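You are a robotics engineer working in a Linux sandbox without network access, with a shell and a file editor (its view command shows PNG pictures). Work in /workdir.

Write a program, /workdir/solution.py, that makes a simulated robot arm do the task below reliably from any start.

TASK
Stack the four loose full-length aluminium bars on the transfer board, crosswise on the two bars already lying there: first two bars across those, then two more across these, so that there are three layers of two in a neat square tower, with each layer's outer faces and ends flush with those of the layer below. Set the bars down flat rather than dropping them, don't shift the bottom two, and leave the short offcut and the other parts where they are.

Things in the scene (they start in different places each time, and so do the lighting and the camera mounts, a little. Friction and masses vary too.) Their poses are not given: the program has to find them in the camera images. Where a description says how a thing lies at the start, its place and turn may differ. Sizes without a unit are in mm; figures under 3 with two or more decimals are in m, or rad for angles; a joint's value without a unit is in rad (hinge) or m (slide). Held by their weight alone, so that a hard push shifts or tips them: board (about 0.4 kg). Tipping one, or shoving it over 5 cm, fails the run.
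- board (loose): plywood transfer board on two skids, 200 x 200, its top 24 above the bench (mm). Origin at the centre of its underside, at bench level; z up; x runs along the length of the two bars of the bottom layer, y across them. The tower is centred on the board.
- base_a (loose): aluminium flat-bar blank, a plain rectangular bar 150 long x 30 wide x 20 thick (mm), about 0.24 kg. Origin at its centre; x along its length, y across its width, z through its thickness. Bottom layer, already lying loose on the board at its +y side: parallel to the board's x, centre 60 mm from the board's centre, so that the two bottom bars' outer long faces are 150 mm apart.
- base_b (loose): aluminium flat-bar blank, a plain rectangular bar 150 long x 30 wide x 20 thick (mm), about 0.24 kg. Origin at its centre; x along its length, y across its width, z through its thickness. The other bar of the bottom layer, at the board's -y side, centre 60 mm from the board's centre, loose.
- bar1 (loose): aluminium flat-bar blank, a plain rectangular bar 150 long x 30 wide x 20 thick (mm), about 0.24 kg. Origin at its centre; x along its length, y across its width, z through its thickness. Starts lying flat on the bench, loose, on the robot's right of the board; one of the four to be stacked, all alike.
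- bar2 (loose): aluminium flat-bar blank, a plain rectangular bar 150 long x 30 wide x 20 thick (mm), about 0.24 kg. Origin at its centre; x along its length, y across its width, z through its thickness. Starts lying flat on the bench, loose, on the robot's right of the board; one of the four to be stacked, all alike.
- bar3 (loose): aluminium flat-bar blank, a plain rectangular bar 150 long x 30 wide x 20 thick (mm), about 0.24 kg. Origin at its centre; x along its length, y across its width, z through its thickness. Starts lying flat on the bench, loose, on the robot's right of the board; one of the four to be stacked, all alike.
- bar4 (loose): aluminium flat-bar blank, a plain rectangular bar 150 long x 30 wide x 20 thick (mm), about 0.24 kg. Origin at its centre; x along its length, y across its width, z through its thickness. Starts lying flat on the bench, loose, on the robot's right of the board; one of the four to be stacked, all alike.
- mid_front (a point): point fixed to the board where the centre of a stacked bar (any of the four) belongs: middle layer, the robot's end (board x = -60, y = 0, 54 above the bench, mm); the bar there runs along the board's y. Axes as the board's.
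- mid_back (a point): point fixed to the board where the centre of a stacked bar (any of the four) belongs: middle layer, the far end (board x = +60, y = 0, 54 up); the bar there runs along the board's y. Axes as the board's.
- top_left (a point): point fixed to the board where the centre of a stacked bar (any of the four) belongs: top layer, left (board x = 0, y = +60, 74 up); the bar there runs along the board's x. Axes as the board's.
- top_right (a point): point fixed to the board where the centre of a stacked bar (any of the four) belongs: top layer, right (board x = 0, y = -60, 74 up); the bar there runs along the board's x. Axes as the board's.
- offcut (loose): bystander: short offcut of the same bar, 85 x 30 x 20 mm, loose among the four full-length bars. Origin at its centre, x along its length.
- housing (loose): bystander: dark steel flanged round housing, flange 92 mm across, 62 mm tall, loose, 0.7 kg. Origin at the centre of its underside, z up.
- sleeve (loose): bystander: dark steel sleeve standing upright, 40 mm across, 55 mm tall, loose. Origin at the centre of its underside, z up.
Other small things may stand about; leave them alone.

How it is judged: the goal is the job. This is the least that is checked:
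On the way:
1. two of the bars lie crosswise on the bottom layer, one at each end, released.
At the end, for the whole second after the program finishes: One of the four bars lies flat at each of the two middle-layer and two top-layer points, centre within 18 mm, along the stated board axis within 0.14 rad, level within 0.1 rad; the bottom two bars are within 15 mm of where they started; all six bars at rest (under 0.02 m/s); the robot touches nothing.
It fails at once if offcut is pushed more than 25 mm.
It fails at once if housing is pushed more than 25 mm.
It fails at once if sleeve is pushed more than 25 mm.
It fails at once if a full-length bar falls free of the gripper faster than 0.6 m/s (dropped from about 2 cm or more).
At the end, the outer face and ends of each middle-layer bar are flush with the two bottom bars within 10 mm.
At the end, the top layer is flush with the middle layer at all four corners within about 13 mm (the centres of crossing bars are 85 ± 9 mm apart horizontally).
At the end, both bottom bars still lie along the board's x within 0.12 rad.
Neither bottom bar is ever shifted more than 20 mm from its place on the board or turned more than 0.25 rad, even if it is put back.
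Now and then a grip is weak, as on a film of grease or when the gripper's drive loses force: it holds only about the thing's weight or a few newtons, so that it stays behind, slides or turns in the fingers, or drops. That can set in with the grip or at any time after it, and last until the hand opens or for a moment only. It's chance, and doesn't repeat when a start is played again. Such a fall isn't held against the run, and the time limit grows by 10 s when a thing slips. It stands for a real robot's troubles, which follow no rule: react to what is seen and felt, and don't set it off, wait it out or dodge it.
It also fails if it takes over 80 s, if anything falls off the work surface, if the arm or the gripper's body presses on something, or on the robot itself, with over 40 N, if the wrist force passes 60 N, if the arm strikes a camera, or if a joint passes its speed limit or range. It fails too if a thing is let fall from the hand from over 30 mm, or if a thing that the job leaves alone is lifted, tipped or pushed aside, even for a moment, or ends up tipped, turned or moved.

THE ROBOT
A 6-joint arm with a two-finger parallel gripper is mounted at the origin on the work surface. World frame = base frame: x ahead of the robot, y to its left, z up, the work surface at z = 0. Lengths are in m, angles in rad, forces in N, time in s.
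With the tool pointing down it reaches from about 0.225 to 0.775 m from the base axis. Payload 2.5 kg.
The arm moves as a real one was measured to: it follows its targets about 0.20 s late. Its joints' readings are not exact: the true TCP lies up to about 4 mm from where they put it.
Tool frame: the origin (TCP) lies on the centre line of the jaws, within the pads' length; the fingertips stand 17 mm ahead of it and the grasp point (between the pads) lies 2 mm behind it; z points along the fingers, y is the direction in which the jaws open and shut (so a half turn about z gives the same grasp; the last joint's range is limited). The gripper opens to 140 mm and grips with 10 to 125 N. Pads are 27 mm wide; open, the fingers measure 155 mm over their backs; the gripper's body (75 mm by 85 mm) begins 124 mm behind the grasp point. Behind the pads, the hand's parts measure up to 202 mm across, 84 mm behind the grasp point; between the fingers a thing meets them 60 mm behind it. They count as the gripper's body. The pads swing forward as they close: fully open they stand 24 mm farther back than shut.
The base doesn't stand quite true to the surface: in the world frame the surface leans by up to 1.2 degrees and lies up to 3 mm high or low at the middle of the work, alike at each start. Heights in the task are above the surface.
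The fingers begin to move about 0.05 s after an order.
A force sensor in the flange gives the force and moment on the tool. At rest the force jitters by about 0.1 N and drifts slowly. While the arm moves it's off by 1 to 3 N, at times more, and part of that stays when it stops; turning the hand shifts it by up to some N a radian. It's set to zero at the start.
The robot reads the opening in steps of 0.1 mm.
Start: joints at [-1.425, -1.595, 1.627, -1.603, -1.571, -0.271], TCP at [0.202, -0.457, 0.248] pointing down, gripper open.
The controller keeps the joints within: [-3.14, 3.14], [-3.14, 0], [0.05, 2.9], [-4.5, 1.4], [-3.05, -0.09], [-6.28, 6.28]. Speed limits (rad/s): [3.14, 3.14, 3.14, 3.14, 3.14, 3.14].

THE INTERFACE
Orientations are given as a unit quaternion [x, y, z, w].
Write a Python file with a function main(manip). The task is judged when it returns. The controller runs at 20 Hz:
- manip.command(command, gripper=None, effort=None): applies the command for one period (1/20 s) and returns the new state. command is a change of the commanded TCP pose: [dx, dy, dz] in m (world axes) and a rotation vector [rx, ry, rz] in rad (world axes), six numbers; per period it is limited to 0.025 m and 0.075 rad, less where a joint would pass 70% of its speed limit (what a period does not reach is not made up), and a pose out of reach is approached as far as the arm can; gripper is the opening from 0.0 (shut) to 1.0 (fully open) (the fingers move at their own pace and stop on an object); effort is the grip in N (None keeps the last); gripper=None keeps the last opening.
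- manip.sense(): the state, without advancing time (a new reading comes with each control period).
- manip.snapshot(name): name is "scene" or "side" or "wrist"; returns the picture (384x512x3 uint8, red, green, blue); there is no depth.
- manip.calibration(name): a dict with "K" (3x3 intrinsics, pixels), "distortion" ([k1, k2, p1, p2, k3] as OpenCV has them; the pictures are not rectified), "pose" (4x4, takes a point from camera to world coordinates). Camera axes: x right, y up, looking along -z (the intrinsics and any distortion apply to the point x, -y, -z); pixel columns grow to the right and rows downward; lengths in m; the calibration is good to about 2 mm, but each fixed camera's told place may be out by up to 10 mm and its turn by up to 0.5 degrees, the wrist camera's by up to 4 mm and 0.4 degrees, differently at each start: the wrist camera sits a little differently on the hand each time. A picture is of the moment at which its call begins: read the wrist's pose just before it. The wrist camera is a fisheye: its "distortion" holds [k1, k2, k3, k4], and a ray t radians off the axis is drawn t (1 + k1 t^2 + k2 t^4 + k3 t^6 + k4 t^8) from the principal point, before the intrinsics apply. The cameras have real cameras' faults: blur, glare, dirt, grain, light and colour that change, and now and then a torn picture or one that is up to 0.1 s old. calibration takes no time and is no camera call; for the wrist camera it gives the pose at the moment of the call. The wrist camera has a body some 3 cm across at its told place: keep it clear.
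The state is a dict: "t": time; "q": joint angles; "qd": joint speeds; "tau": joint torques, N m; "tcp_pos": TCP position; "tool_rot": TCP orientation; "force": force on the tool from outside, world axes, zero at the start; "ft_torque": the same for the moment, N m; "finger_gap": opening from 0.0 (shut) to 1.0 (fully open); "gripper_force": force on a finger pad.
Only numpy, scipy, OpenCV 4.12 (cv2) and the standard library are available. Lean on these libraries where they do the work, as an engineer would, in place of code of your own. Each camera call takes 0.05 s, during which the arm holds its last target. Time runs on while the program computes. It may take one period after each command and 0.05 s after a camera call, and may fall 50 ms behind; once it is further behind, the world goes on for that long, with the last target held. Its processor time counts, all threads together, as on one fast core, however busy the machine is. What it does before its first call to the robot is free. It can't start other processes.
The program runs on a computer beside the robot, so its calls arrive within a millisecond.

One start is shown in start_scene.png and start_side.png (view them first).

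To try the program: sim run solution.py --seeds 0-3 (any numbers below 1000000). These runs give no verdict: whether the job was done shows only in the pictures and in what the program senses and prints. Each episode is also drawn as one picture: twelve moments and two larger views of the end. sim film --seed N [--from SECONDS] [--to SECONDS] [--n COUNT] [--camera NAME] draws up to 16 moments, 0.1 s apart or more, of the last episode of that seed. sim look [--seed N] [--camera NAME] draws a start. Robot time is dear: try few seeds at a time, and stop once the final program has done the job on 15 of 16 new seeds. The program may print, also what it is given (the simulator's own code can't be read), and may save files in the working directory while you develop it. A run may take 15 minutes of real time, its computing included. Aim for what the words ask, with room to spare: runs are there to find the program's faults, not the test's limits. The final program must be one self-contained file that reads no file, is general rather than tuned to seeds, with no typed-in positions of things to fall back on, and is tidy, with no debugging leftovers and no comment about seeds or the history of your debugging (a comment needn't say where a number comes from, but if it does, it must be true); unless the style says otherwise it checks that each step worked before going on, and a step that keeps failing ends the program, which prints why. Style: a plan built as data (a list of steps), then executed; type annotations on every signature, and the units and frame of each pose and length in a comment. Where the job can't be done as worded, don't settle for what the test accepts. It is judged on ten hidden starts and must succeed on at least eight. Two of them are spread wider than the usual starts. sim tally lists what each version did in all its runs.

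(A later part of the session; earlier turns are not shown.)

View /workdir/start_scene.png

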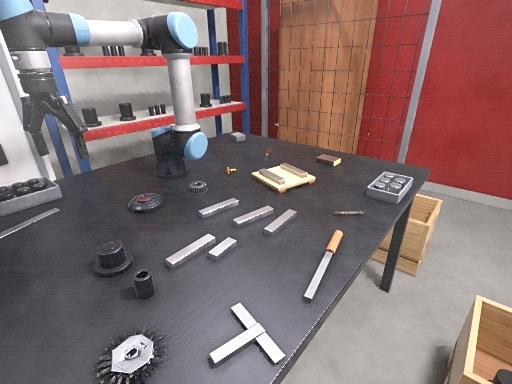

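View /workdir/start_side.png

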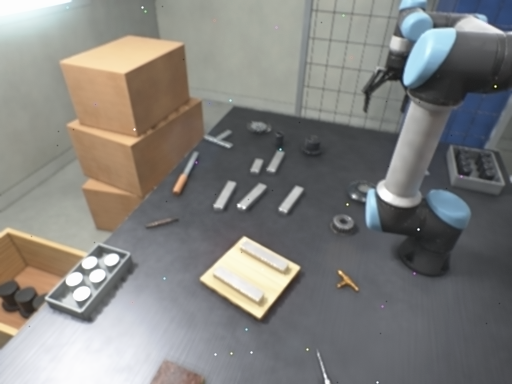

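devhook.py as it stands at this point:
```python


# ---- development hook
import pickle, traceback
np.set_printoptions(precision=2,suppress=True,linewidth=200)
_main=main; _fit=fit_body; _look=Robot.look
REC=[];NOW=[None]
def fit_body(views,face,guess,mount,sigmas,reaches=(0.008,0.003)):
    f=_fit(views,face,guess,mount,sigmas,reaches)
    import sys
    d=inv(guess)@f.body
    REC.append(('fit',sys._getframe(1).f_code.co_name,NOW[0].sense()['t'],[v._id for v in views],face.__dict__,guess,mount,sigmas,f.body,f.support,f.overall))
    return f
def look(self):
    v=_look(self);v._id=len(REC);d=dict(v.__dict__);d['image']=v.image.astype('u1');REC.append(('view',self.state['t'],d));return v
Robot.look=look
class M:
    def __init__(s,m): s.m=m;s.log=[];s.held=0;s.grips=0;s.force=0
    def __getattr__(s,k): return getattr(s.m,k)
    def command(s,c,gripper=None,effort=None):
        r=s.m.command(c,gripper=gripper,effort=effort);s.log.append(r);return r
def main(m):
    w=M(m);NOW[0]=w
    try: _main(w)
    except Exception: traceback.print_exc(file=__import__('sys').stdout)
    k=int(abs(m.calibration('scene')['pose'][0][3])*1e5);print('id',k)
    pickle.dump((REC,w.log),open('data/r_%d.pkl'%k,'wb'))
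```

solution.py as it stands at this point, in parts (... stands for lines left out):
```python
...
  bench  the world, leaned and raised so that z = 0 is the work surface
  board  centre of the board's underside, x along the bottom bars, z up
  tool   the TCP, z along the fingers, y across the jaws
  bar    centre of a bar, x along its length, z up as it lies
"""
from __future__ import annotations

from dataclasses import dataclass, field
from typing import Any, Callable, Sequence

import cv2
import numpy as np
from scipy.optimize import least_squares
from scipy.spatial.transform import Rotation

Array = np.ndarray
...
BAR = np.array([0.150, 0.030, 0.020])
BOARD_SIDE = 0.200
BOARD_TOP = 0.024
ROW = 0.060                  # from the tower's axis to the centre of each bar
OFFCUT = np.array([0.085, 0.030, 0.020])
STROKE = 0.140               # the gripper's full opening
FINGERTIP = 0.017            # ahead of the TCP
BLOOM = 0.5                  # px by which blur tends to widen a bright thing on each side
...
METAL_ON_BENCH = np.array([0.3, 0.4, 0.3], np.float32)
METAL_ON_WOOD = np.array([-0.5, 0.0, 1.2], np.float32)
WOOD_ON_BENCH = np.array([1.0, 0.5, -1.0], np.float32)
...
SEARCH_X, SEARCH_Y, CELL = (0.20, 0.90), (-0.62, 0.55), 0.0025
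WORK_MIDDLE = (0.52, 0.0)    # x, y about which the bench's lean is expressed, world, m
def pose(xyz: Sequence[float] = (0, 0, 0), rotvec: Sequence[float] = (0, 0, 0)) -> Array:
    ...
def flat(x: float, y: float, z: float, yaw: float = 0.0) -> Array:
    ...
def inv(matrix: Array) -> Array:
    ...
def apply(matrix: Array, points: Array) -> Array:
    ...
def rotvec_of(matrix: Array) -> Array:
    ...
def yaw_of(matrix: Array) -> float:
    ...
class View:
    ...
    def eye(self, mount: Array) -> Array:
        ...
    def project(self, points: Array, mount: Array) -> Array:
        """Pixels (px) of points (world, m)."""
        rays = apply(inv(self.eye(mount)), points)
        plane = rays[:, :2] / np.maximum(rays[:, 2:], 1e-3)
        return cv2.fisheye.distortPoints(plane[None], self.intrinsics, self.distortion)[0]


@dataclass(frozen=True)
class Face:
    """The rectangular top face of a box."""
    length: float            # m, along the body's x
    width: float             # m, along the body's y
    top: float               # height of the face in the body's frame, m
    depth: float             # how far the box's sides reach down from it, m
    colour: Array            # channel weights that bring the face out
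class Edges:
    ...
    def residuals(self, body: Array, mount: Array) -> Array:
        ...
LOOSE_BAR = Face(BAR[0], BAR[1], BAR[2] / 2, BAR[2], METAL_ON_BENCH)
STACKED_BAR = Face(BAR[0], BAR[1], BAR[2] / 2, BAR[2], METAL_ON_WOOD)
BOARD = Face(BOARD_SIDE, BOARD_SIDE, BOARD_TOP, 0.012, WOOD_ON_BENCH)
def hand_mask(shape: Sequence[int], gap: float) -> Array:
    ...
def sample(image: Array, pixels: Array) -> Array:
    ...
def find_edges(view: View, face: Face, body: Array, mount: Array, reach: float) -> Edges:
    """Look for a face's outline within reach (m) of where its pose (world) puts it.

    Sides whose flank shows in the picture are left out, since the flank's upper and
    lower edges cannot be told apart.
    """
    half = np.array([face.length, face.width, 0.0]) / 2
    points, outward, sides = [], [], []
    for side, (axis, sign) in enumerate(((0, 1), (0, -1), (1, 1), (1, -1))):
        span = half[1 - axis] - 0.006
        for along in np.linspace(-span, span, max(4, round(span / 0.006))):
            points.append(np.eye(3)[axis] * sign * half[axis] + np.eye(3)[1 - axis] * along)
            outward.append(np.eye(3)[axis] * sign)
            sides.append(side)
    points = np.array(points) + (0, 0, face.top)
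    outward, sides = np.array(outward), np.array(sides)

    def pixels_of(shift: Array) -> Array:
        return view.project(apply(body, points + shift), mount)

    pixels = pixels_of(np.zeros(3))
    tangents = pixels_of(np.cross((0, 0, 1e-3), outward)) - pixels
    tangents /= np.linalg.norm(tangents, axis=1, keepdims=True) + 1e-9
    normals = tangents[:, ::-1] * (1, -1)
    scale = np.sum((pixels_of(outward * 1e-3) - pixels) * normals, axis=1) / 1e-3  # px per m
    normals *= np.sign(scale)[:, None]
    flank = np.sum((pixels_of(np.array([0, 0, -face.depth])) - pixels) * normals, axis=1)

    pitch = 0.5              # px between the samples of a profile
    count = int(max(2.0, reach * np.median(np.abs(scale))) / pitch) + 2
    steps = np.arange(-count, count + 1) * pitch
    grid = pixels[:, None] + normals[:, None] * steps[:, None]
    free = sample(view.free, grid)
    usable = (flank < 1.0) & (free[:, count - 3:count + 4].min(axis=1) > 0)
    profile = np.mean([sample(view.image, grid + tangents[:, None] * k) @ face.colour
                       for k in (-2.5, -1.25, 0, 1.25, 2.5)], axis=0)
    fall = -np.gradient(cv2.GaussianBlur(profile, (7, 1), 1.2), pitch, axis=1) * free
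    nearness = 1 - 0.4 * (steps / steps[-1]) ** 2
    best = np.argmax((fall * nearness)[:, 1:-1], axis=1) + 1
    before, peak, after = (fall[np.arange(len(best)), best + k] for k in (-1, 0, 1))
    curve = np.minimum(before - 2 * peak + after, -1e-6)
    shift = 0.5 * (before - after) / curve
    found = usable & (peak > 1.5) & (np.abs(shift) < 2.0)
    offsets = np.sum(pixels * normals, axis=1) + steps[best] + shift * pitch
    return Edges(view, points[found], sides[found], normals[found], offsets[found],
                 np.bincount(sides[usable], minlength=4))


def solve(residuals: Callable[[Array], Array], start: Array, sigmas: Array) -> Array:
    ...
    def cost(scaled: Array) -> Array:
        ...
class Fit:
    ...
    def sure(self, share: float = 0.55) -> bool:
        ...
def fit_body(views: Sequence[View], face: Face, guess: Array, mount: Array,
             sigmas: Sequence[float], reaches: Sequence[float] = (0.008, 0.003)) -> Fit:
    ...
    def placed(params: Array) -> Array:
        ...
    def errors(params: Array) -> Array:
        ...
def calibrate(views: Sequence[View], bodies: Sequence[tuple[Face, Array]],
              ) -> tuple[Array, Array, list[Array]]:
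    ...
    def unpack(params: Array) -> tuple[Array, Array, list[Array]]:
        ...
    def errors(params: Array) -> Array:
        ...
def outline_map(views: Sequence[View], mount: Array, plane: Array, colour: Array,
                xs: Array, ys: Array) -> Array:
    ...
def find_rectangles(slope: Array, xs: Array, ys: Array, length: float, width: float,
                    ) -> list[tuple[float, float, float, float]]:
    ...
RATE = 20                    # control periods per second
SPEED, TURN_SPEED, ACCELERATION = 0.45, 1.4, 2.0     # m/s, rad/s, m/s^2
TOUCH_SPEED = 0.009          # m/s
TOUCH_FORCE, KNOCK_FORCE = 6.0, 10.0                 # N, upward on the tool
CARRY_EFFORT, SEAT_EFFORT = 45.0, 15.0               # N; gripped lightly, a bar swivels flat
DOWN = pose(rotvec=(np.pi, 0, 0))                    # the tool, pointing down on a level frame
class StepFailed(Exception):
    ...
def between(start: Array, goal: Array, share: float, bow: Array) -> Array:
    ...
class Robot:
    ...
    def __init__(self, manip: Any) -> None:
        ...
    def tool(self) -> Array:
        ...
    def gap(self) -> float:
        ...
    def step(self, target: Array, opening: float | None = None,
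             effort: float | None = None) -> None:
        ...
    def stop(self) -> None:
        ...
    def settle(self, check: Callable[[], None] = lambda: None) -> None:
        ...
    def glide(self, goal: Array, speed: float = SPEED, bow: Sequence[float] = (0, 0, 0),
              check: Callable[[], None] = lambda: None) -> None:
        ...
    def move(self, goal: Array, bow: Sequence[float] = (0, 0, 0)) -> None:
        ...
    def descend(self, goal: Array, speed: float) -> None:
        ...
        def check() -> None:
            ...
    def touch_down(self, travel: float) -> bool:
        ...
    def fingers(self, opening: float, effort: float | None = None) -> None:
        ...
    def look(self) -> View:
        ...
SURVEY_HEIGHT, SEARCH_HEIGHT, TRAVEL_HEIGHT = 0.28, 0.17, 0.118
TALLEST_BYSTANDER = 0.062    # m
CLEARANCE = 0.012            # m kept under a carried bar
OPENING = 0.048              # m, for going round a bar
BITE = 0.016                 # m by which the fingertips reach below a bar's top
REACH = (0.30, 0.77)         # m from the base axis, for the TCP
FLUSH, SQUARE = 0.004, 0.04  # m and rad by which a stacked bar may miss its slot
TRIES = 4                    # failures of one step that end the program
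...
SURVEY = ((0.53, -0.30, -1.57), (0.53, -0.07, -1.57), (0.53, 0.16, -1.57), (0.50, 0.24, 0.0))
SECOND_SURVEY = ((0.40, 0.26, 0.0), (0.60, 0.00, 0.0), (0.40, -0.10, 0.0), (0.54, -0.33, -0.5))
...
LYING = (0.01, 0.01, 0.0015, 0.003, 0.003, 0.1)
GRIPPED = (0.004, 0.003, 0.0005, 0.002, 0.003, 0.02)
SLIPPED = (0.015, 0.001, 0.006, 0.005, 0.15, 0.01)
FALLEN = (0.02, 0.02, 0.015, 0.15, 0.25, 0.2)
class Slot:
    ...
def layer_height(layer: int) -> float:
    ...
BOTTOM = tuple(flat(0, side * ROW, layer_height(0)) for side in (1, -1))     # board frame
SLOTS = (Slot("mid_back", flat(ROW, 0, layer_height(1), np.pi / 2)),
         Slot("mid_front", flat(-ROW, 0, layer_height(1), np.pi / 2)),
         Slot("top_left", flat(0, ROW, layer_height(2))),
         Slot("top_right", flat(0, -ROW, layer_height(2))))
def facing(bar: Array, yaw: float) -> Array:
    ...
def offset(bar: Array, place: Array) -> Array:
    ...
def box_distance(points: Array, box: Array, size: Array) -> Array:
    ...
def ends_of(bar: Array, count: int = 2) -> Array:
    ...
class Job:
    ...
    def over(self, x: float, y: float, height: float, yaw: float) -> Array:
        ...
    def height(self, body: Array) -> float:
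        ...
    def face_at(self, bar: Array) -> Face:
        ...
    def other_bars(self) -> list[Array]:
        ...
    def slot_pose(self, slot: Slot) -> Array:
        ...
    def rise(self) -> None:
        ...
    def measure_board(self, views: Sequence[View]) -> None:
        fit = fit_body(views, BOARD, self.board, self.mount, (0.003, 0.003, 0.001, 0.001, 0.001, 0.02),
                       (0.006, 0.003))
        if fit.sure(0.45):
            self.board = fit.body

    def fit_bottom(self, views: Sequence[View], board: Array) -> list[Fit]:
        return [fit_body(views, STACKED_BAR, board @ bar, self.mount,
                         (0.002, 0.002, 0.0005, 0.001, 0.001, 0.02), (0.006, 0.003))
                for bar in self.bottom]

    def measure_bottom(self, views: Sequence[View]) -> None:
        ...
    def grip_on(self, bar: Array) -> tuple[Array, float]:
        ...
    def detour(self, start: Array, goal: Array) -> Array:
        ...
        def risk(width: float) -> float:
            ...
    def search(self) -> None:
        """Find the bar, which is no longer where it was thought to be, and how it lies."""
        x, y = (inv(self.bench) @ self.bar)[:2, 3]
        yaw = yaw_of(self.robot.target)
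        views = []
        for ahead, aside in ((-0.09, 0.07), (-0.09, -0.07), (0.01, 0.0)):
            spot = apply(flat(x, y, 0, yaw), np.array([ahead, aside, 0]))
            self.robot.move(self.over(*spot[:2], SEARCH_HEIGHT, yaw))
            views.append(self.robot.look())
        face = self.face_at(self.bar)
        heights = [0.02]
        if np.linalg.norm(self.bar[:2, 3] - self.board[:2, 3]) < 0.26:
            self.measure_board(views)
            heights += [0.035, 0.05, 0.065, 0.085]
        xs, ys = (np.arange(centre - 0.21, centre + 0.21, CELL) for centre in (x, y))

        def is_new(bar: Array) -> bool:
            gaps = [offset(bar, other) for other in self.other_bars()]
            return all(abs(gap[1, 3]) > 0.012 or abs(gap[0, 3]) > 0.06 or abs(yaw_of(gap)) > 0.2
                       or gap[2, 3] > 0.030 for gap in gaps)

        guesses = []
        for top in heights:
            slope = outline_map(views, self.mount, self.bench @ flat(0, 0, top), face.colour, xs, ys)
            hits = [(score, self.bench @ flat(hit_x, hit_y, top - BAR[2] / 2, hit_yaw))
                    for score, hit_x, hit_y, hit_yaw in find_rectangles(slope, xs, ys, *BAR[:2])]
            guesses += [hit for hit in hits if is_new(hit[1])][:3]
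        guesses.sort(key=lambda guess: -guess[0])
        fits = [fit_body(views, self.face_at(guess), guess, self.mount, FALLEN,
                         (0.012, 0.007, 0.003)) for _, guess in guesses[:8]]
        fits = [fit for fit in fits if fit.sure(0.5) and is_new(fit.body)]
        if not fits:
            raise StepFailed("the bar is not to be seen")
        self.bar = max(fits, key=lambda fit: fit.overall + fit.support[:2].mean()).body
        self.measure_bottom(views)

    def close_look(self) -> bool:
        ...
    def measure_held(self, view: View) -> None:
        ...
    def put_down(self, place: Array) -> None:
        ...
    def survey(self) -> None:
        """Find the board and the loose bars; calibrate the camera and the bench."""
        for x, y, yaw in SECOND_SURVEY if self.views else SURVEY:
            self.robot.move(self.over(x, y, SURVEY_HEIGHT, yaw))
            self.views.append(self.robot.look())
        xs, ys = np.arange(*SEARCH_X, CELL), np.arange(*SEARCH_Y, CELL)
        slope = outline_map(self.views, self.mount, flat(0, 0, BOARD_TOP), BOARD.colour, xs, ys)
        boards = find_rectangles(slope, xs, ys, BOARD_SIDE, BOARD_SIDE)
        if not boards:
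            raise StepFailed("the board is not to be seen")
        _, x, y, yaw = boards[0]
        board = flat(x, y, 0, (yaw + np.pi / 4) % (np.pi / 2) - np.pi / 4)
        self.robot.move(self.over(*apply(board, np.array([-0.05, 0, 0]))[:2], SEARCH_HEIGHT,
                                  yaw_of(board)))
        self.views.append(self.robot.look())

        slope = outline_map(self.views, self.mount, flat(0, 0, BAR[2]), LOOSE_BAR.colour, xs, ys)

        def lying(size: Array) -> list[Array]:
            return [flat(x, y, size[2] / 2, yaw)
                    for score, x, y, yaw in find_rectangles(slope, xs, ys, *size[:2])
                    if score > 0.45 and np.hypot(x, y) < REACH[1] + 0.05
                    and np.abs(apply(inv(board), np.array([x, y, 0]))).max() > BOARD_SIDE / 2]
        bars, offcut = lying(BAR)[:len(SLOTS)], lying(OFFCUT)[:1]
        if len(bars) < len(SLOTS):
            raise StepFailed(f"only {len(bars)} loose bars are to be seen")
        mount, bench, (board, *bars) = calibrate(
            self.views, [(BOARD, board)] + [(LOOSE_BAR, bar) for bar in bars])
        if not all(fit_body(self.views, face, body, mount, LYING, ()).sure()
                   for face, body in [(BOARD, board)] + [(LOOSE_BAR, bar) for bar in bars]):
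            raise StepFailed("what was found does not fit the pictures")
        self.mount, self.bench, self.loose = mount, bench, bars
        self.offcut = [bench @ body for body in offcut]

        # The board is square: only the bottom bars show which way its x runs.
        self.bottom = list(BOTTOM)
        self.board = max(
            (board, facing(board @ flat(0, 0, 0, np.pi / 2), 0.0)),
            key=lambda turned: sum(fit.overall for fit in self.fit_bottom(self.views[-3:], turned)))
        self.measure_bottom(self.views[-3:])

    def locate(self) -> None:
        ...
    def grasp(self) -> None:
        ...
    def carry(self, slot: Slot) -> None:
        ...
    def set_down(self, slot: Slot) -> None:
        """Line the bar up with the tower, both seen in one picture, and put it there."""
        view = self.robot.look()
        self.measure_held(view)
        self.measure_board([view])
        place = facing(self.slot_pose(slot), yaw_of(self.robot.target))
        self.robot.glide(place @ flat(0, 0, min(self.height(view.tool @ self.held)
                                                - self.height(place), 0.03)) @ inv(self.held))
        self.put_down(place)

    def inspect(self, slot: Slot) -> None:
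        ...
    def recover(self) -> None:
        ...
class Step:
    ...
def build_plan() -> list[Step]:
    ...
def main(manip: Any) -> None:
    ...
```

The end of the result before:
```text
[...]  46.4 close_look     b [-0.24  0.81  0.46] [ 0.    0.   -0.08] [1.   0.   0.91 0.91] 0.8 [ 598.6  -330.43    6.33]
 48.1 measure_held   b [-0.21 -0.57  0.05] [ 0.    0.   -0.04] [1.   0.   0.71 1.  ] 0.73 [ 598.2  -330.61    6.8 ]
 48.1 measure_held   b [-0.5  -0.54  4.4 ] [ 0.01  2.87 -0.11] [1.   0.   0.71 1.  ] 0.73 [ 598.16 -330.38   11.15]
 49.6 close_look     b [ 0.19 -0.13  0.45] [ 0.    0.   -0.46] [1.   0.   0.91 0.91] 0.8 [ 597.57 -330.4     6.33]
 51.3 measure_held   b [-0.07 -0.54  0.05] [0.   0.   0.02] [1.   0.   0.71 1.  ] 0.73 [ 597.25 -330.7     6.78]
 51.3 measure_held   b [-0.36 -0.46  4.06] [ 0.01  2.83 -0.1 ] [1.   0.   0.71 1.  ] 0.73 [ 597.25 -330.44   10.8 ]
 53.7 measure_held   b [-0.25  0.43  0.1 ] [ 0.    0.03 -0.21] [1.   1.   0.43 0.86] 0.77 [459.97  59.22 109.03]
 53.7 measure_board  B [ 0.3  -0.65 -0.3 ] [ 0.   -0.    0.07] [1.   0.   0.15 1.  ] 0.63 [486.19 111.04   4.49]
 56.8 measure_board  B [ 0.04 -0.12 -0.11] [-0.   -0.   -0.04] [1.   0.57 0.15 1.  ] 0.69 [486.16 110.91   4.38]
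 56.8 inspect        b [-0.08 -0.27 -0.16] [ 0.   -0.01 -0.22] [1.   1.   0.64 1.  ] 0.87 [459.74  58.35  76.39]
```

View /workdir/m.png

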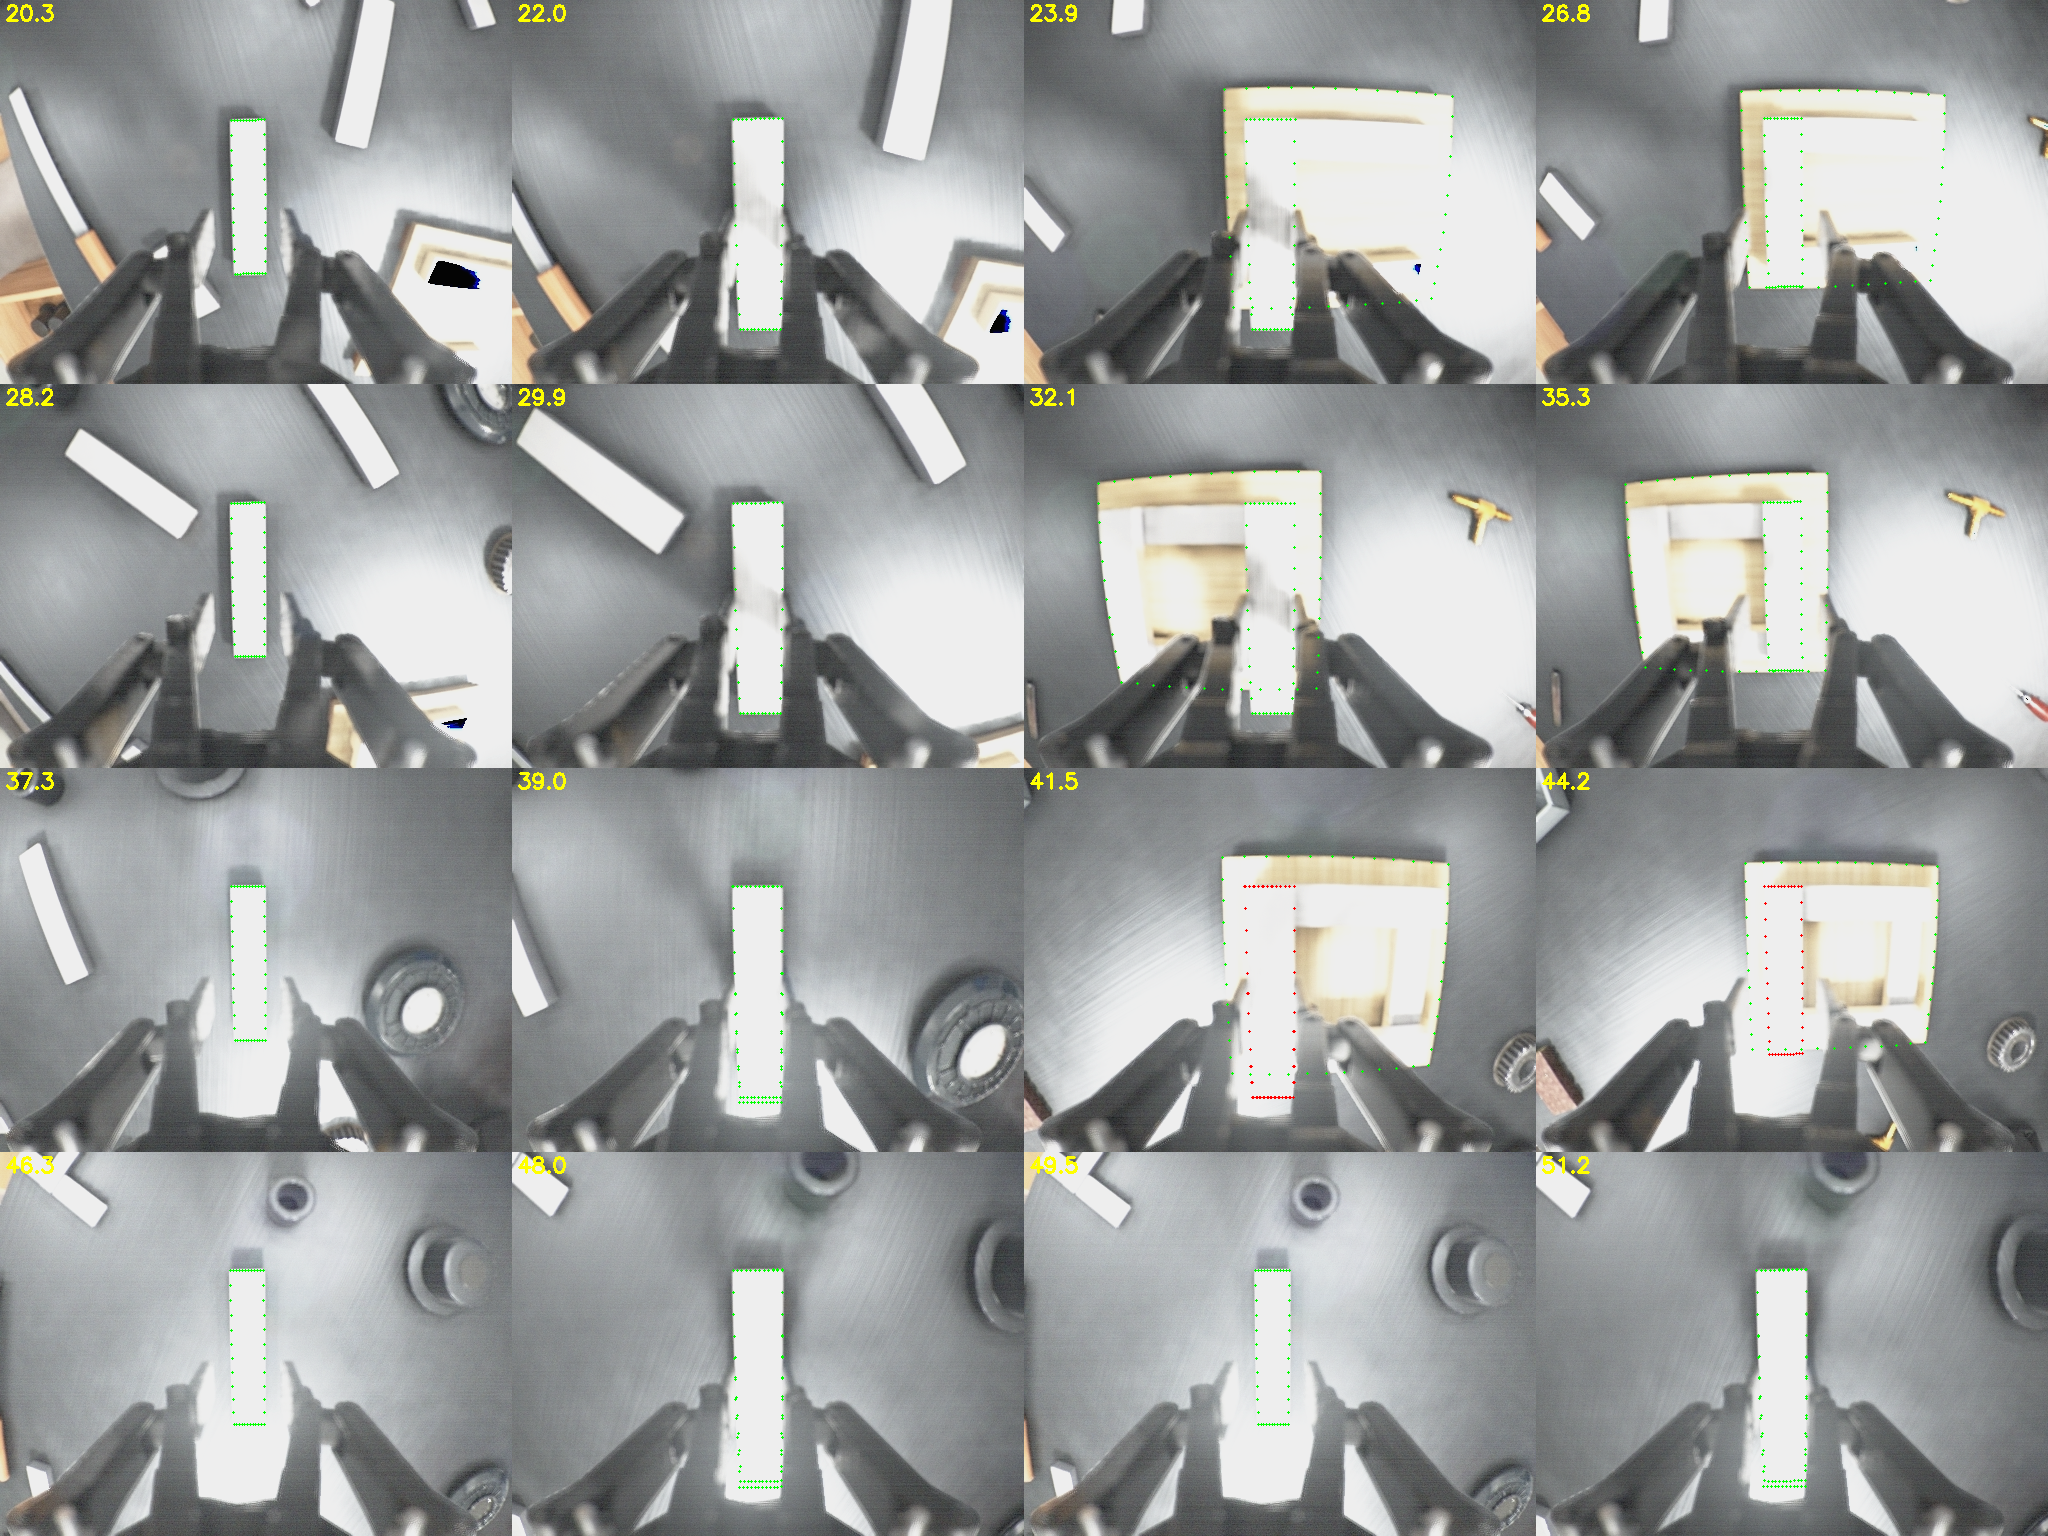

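```bash
cd /workdir; cat > ed.py <<'E'
def edit(pairs,f='solution.py'):
    s=open(f).read()
    for a,b in pairs:
        assert s.count(a)==1,(s.count(a),a)
        s=s.replace(a,b)
    open(f,'w').write(s)
E
python3 - <<'E'
from ed import edit
edit([
("from dataclasses import dataclass, field\n","from dataclasses import dataclass, field, replace\nfrom itertools import product\n"),
('''self.intrinsics, self.distortion)[0]
''','''self.intrinsics, self.distortion)[0]

    def without(self, bars: Sequence[Array], mount: Array) -> View:
        """The same view, with bars at these poses (world) masked out."""
        corners = np.array(list(product((-0.5, 0, 0.5), (-0.5, 0.5), (-0.5, 0.5)))) * (BAR + 0.006)
        free = self.free.copy()
        for bar in bars:
            outline = cv2.convexHull(self.project(apply(bar, corners), mount).astype(np.int32))
            cv2.fillConvexPoly(free, outline, 0)
        return replace(self, free=free)
'''),
('''    usable = (flank < 1.0) & (free[:, count - 3:count + 4].min(axis=1) > 0)
''','''    burnt_out = sample(view.image, grid).min(axis=(1, 2)) > 0.93 * view.image[::4, ::4].max()
    usable = (flank < 1.0) & (free[:, count - 3:count + 4].min(axis=1) > 0) & ~burnt_out
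'''),
('''        fit = fit_body(views, BOARD, self.board, self.mount, (0.003, 0.003, 0.001, 0.001, 0.001, 0.02),
                       (0.006, 0.003))
        if fit.sure(0.45):
            self.board = fit.body
''','''        """Update the board's place on the bench, if enough of its rim shows."""
        bars = [self.board @ bar for bar in self.stacked] + [self.bar]
        fit = fit_body([view.without(bars, self.mount) for view in views], BOARD, self.board,
                       self.mount, SETTLED, (0.006, 0.003))
        if fit.sure(0.45):
            moved = inv(self.board) @ fit.body
            self.board = self.board @ flat(*moved[:2, 3], 0, yaw_of(moved))
'''),
('''        return [fit_body(views, STACKED_BAR, board @ bar, self.mount,
                         (0.002, 0.002, 0.0005, 0.001, 0.001, 0.02), (0.006, 0.003))
''','''        return [fit_body(views, STACKED_BAR, board @ bar, self.mount, SETTLED, (0.006, 0.003))
'''),
("LYING = (","SETTLED = (0.002, 0.002, 0.0007, 0.001, 0.001, 0.02)\nLYING = ("),
("fit_body(self.views, face, body, mount, LYING, ()).sure()","fit_body(self.views, face, body, mount, SETTLED, (0.003,)).sure(0.4)"),
('''        self.measure_held(view)
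        self.measure_board([view])
''','''        self.measure_held(view)
        self.bar = view.tool @ self.held
        self.measure_board([view])
'''),
('''min(self.height(view.tool @ self.held)
                                                - self.height(place), 0.03)) @ inv(self.held))''','''self.height(self.bar) - self.height(place))
                         @ inv(self.held))'''),
("        self.measure_bottom(views)\n","        above = [self.board @ bar for bar in self.stacked] + [self.bar]\n        self.measure_bottom([view.without(above, self.mount) for view in views])\n"),
])
edit([("[v._id for v in views]","[IDS[id(v.image)] for v in views]"),("v._id=len(REC);","IDS[id(v.image)]=len(REC);"),("REC=[];","REC=[];IDS={};DROPS={};"),
("        r=s.m.command(c,gripper=gripper,effort=effort);s.log.append(r);return r",
'''        if gripper==0.0 and not s.held: s.grips+=1;s.held=1;s.p0=s.m.sense()['tcp_pos']
        elif gripper: s.held=0
        if s.held and s.grips in DROPS and GOAL[0] is not None:
            p=s.m.sense()['tcp_pos']
            if np.linalg.norm(p[:2]-GOAL[0][:2,3])<DROPS[s.grips]:
                print('INJECT',s.m.sense()['t'],p*1e3);del DROPS[s.grips];s.force=3
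        if s.force:
            s.force-=1;gripper=0.3 if s.force else 0.0
        r=s.m.command(c,gripper=gripper,effort=effort);s.log.append(r);return r'''),
("class M:","GOAL=[None];_det=Job.detour\ndef det(self,a,b):\n    GOAL[0]=b;return _det(self,a,b)\nJob.detour=det\nclass M:")],'devhook.py')
E
(cat solution.py devhook.py; echo "DROPS.update({1:0.12,4:0.10})") > dev.py; time sim run dev.py --seeds 2-4 | cut -c1-200
```

```text
seed 2: ran (35.52 s, 2.57 s of it while the program computed)
  peaks (forces smoothed over 0.04 s; joint_speed as a share of its limit): {'wrist_N': 8.66, 'joint_speed': 0.41}
  printed:
    INJECT 14.9417 [579.02 193.82  96.16]
    15.2 s, carry the bar to mid_back: the bar slipped out of the fingers
    24.5 s, grasp the bar for mid_back: the fingers closed to 0 mm
    27.7 s, grasp the bar for mid_back: the fingers closed to 0 mm
    INJECT 30.4167 [560.72 372.46  88.97]
    30.6 s, grasp the bar for mid_back: the fingers closed to 42 mm
    33.5 s, grasp the bar for mid_back: the fingers closed to 0 mm
    Giving up: 'grasp the bar for mid_back' failed 4 times.
    id 112164
seed 3: ran (50.16 s, 1.06 s of it while the program computed)
  peaks (forces smoothed over 0.04 s; joint_speed as a share of its limit): {'wrist_N': 13.08, 'joint_speed': 0.41}
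  printed:
    13.0 s, carry the bar to mid_back: the bar slipped out of the fingers
    mid_back seen in place: -0.1 mm along, -0.4 mm across, -1.4 mm up, +0.005 rad
    mid_front seen in place: -0.1 mm along, -0.4 mm across, -1.1 mm up, +0.000 rad
    INJECT 34.7917 [466.86 213.6  100.08]
    top_left seen in place: +0.1 mm along, +0.2 mm across, +0.3 mm up, -0.004 rad
    top_right seen in place: +0.1 mm along, -0.3 mm across, +0.5 mm up, +0.005 rad
    The tower is finished at 48.7 s.
    id 112217
seed 4: ran (35.48 s, 2.43 s of it while the program computed)
  peaks (forces smoothed over 0.04 s; joint_speed as a share of its limit): {'wrist_N': 9.44, 'joint_speed': 0.41}
  printed:
    INJECT 14.7 [578.97 172.67  95.03]
    14.9 s, carry the bar to mid_back: the bar slipped out of the fingers
    24.6 s, grasp the bar for mid_back: the fingers closed to 0 mm
    27.6 s, grasp the bar for mid_back: the fingers closed to 0 mm
    INJECT 30.3833 [572.26 354.63  80.8 ]
    30.5 s, grasp the bar for mid_back: the fingers closed to 42 mm
    33.4 s, grasp the bar for mid_back: the fingers closed to 0 mm
    Giving up: 'grasp the bar for mid_back' failed 4 times.
    id 111934
seed 2 drawn, picture: /workdir/pics/film_14_2.png
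seed 3 drawn, picture: /workdir/pics/film_14_3.png
seed 4 drawn, picture: /workdir/pics/film_14_4.png
3 run

real	2m32.891s
user	0m0.082s
sys	0m0.024s
```

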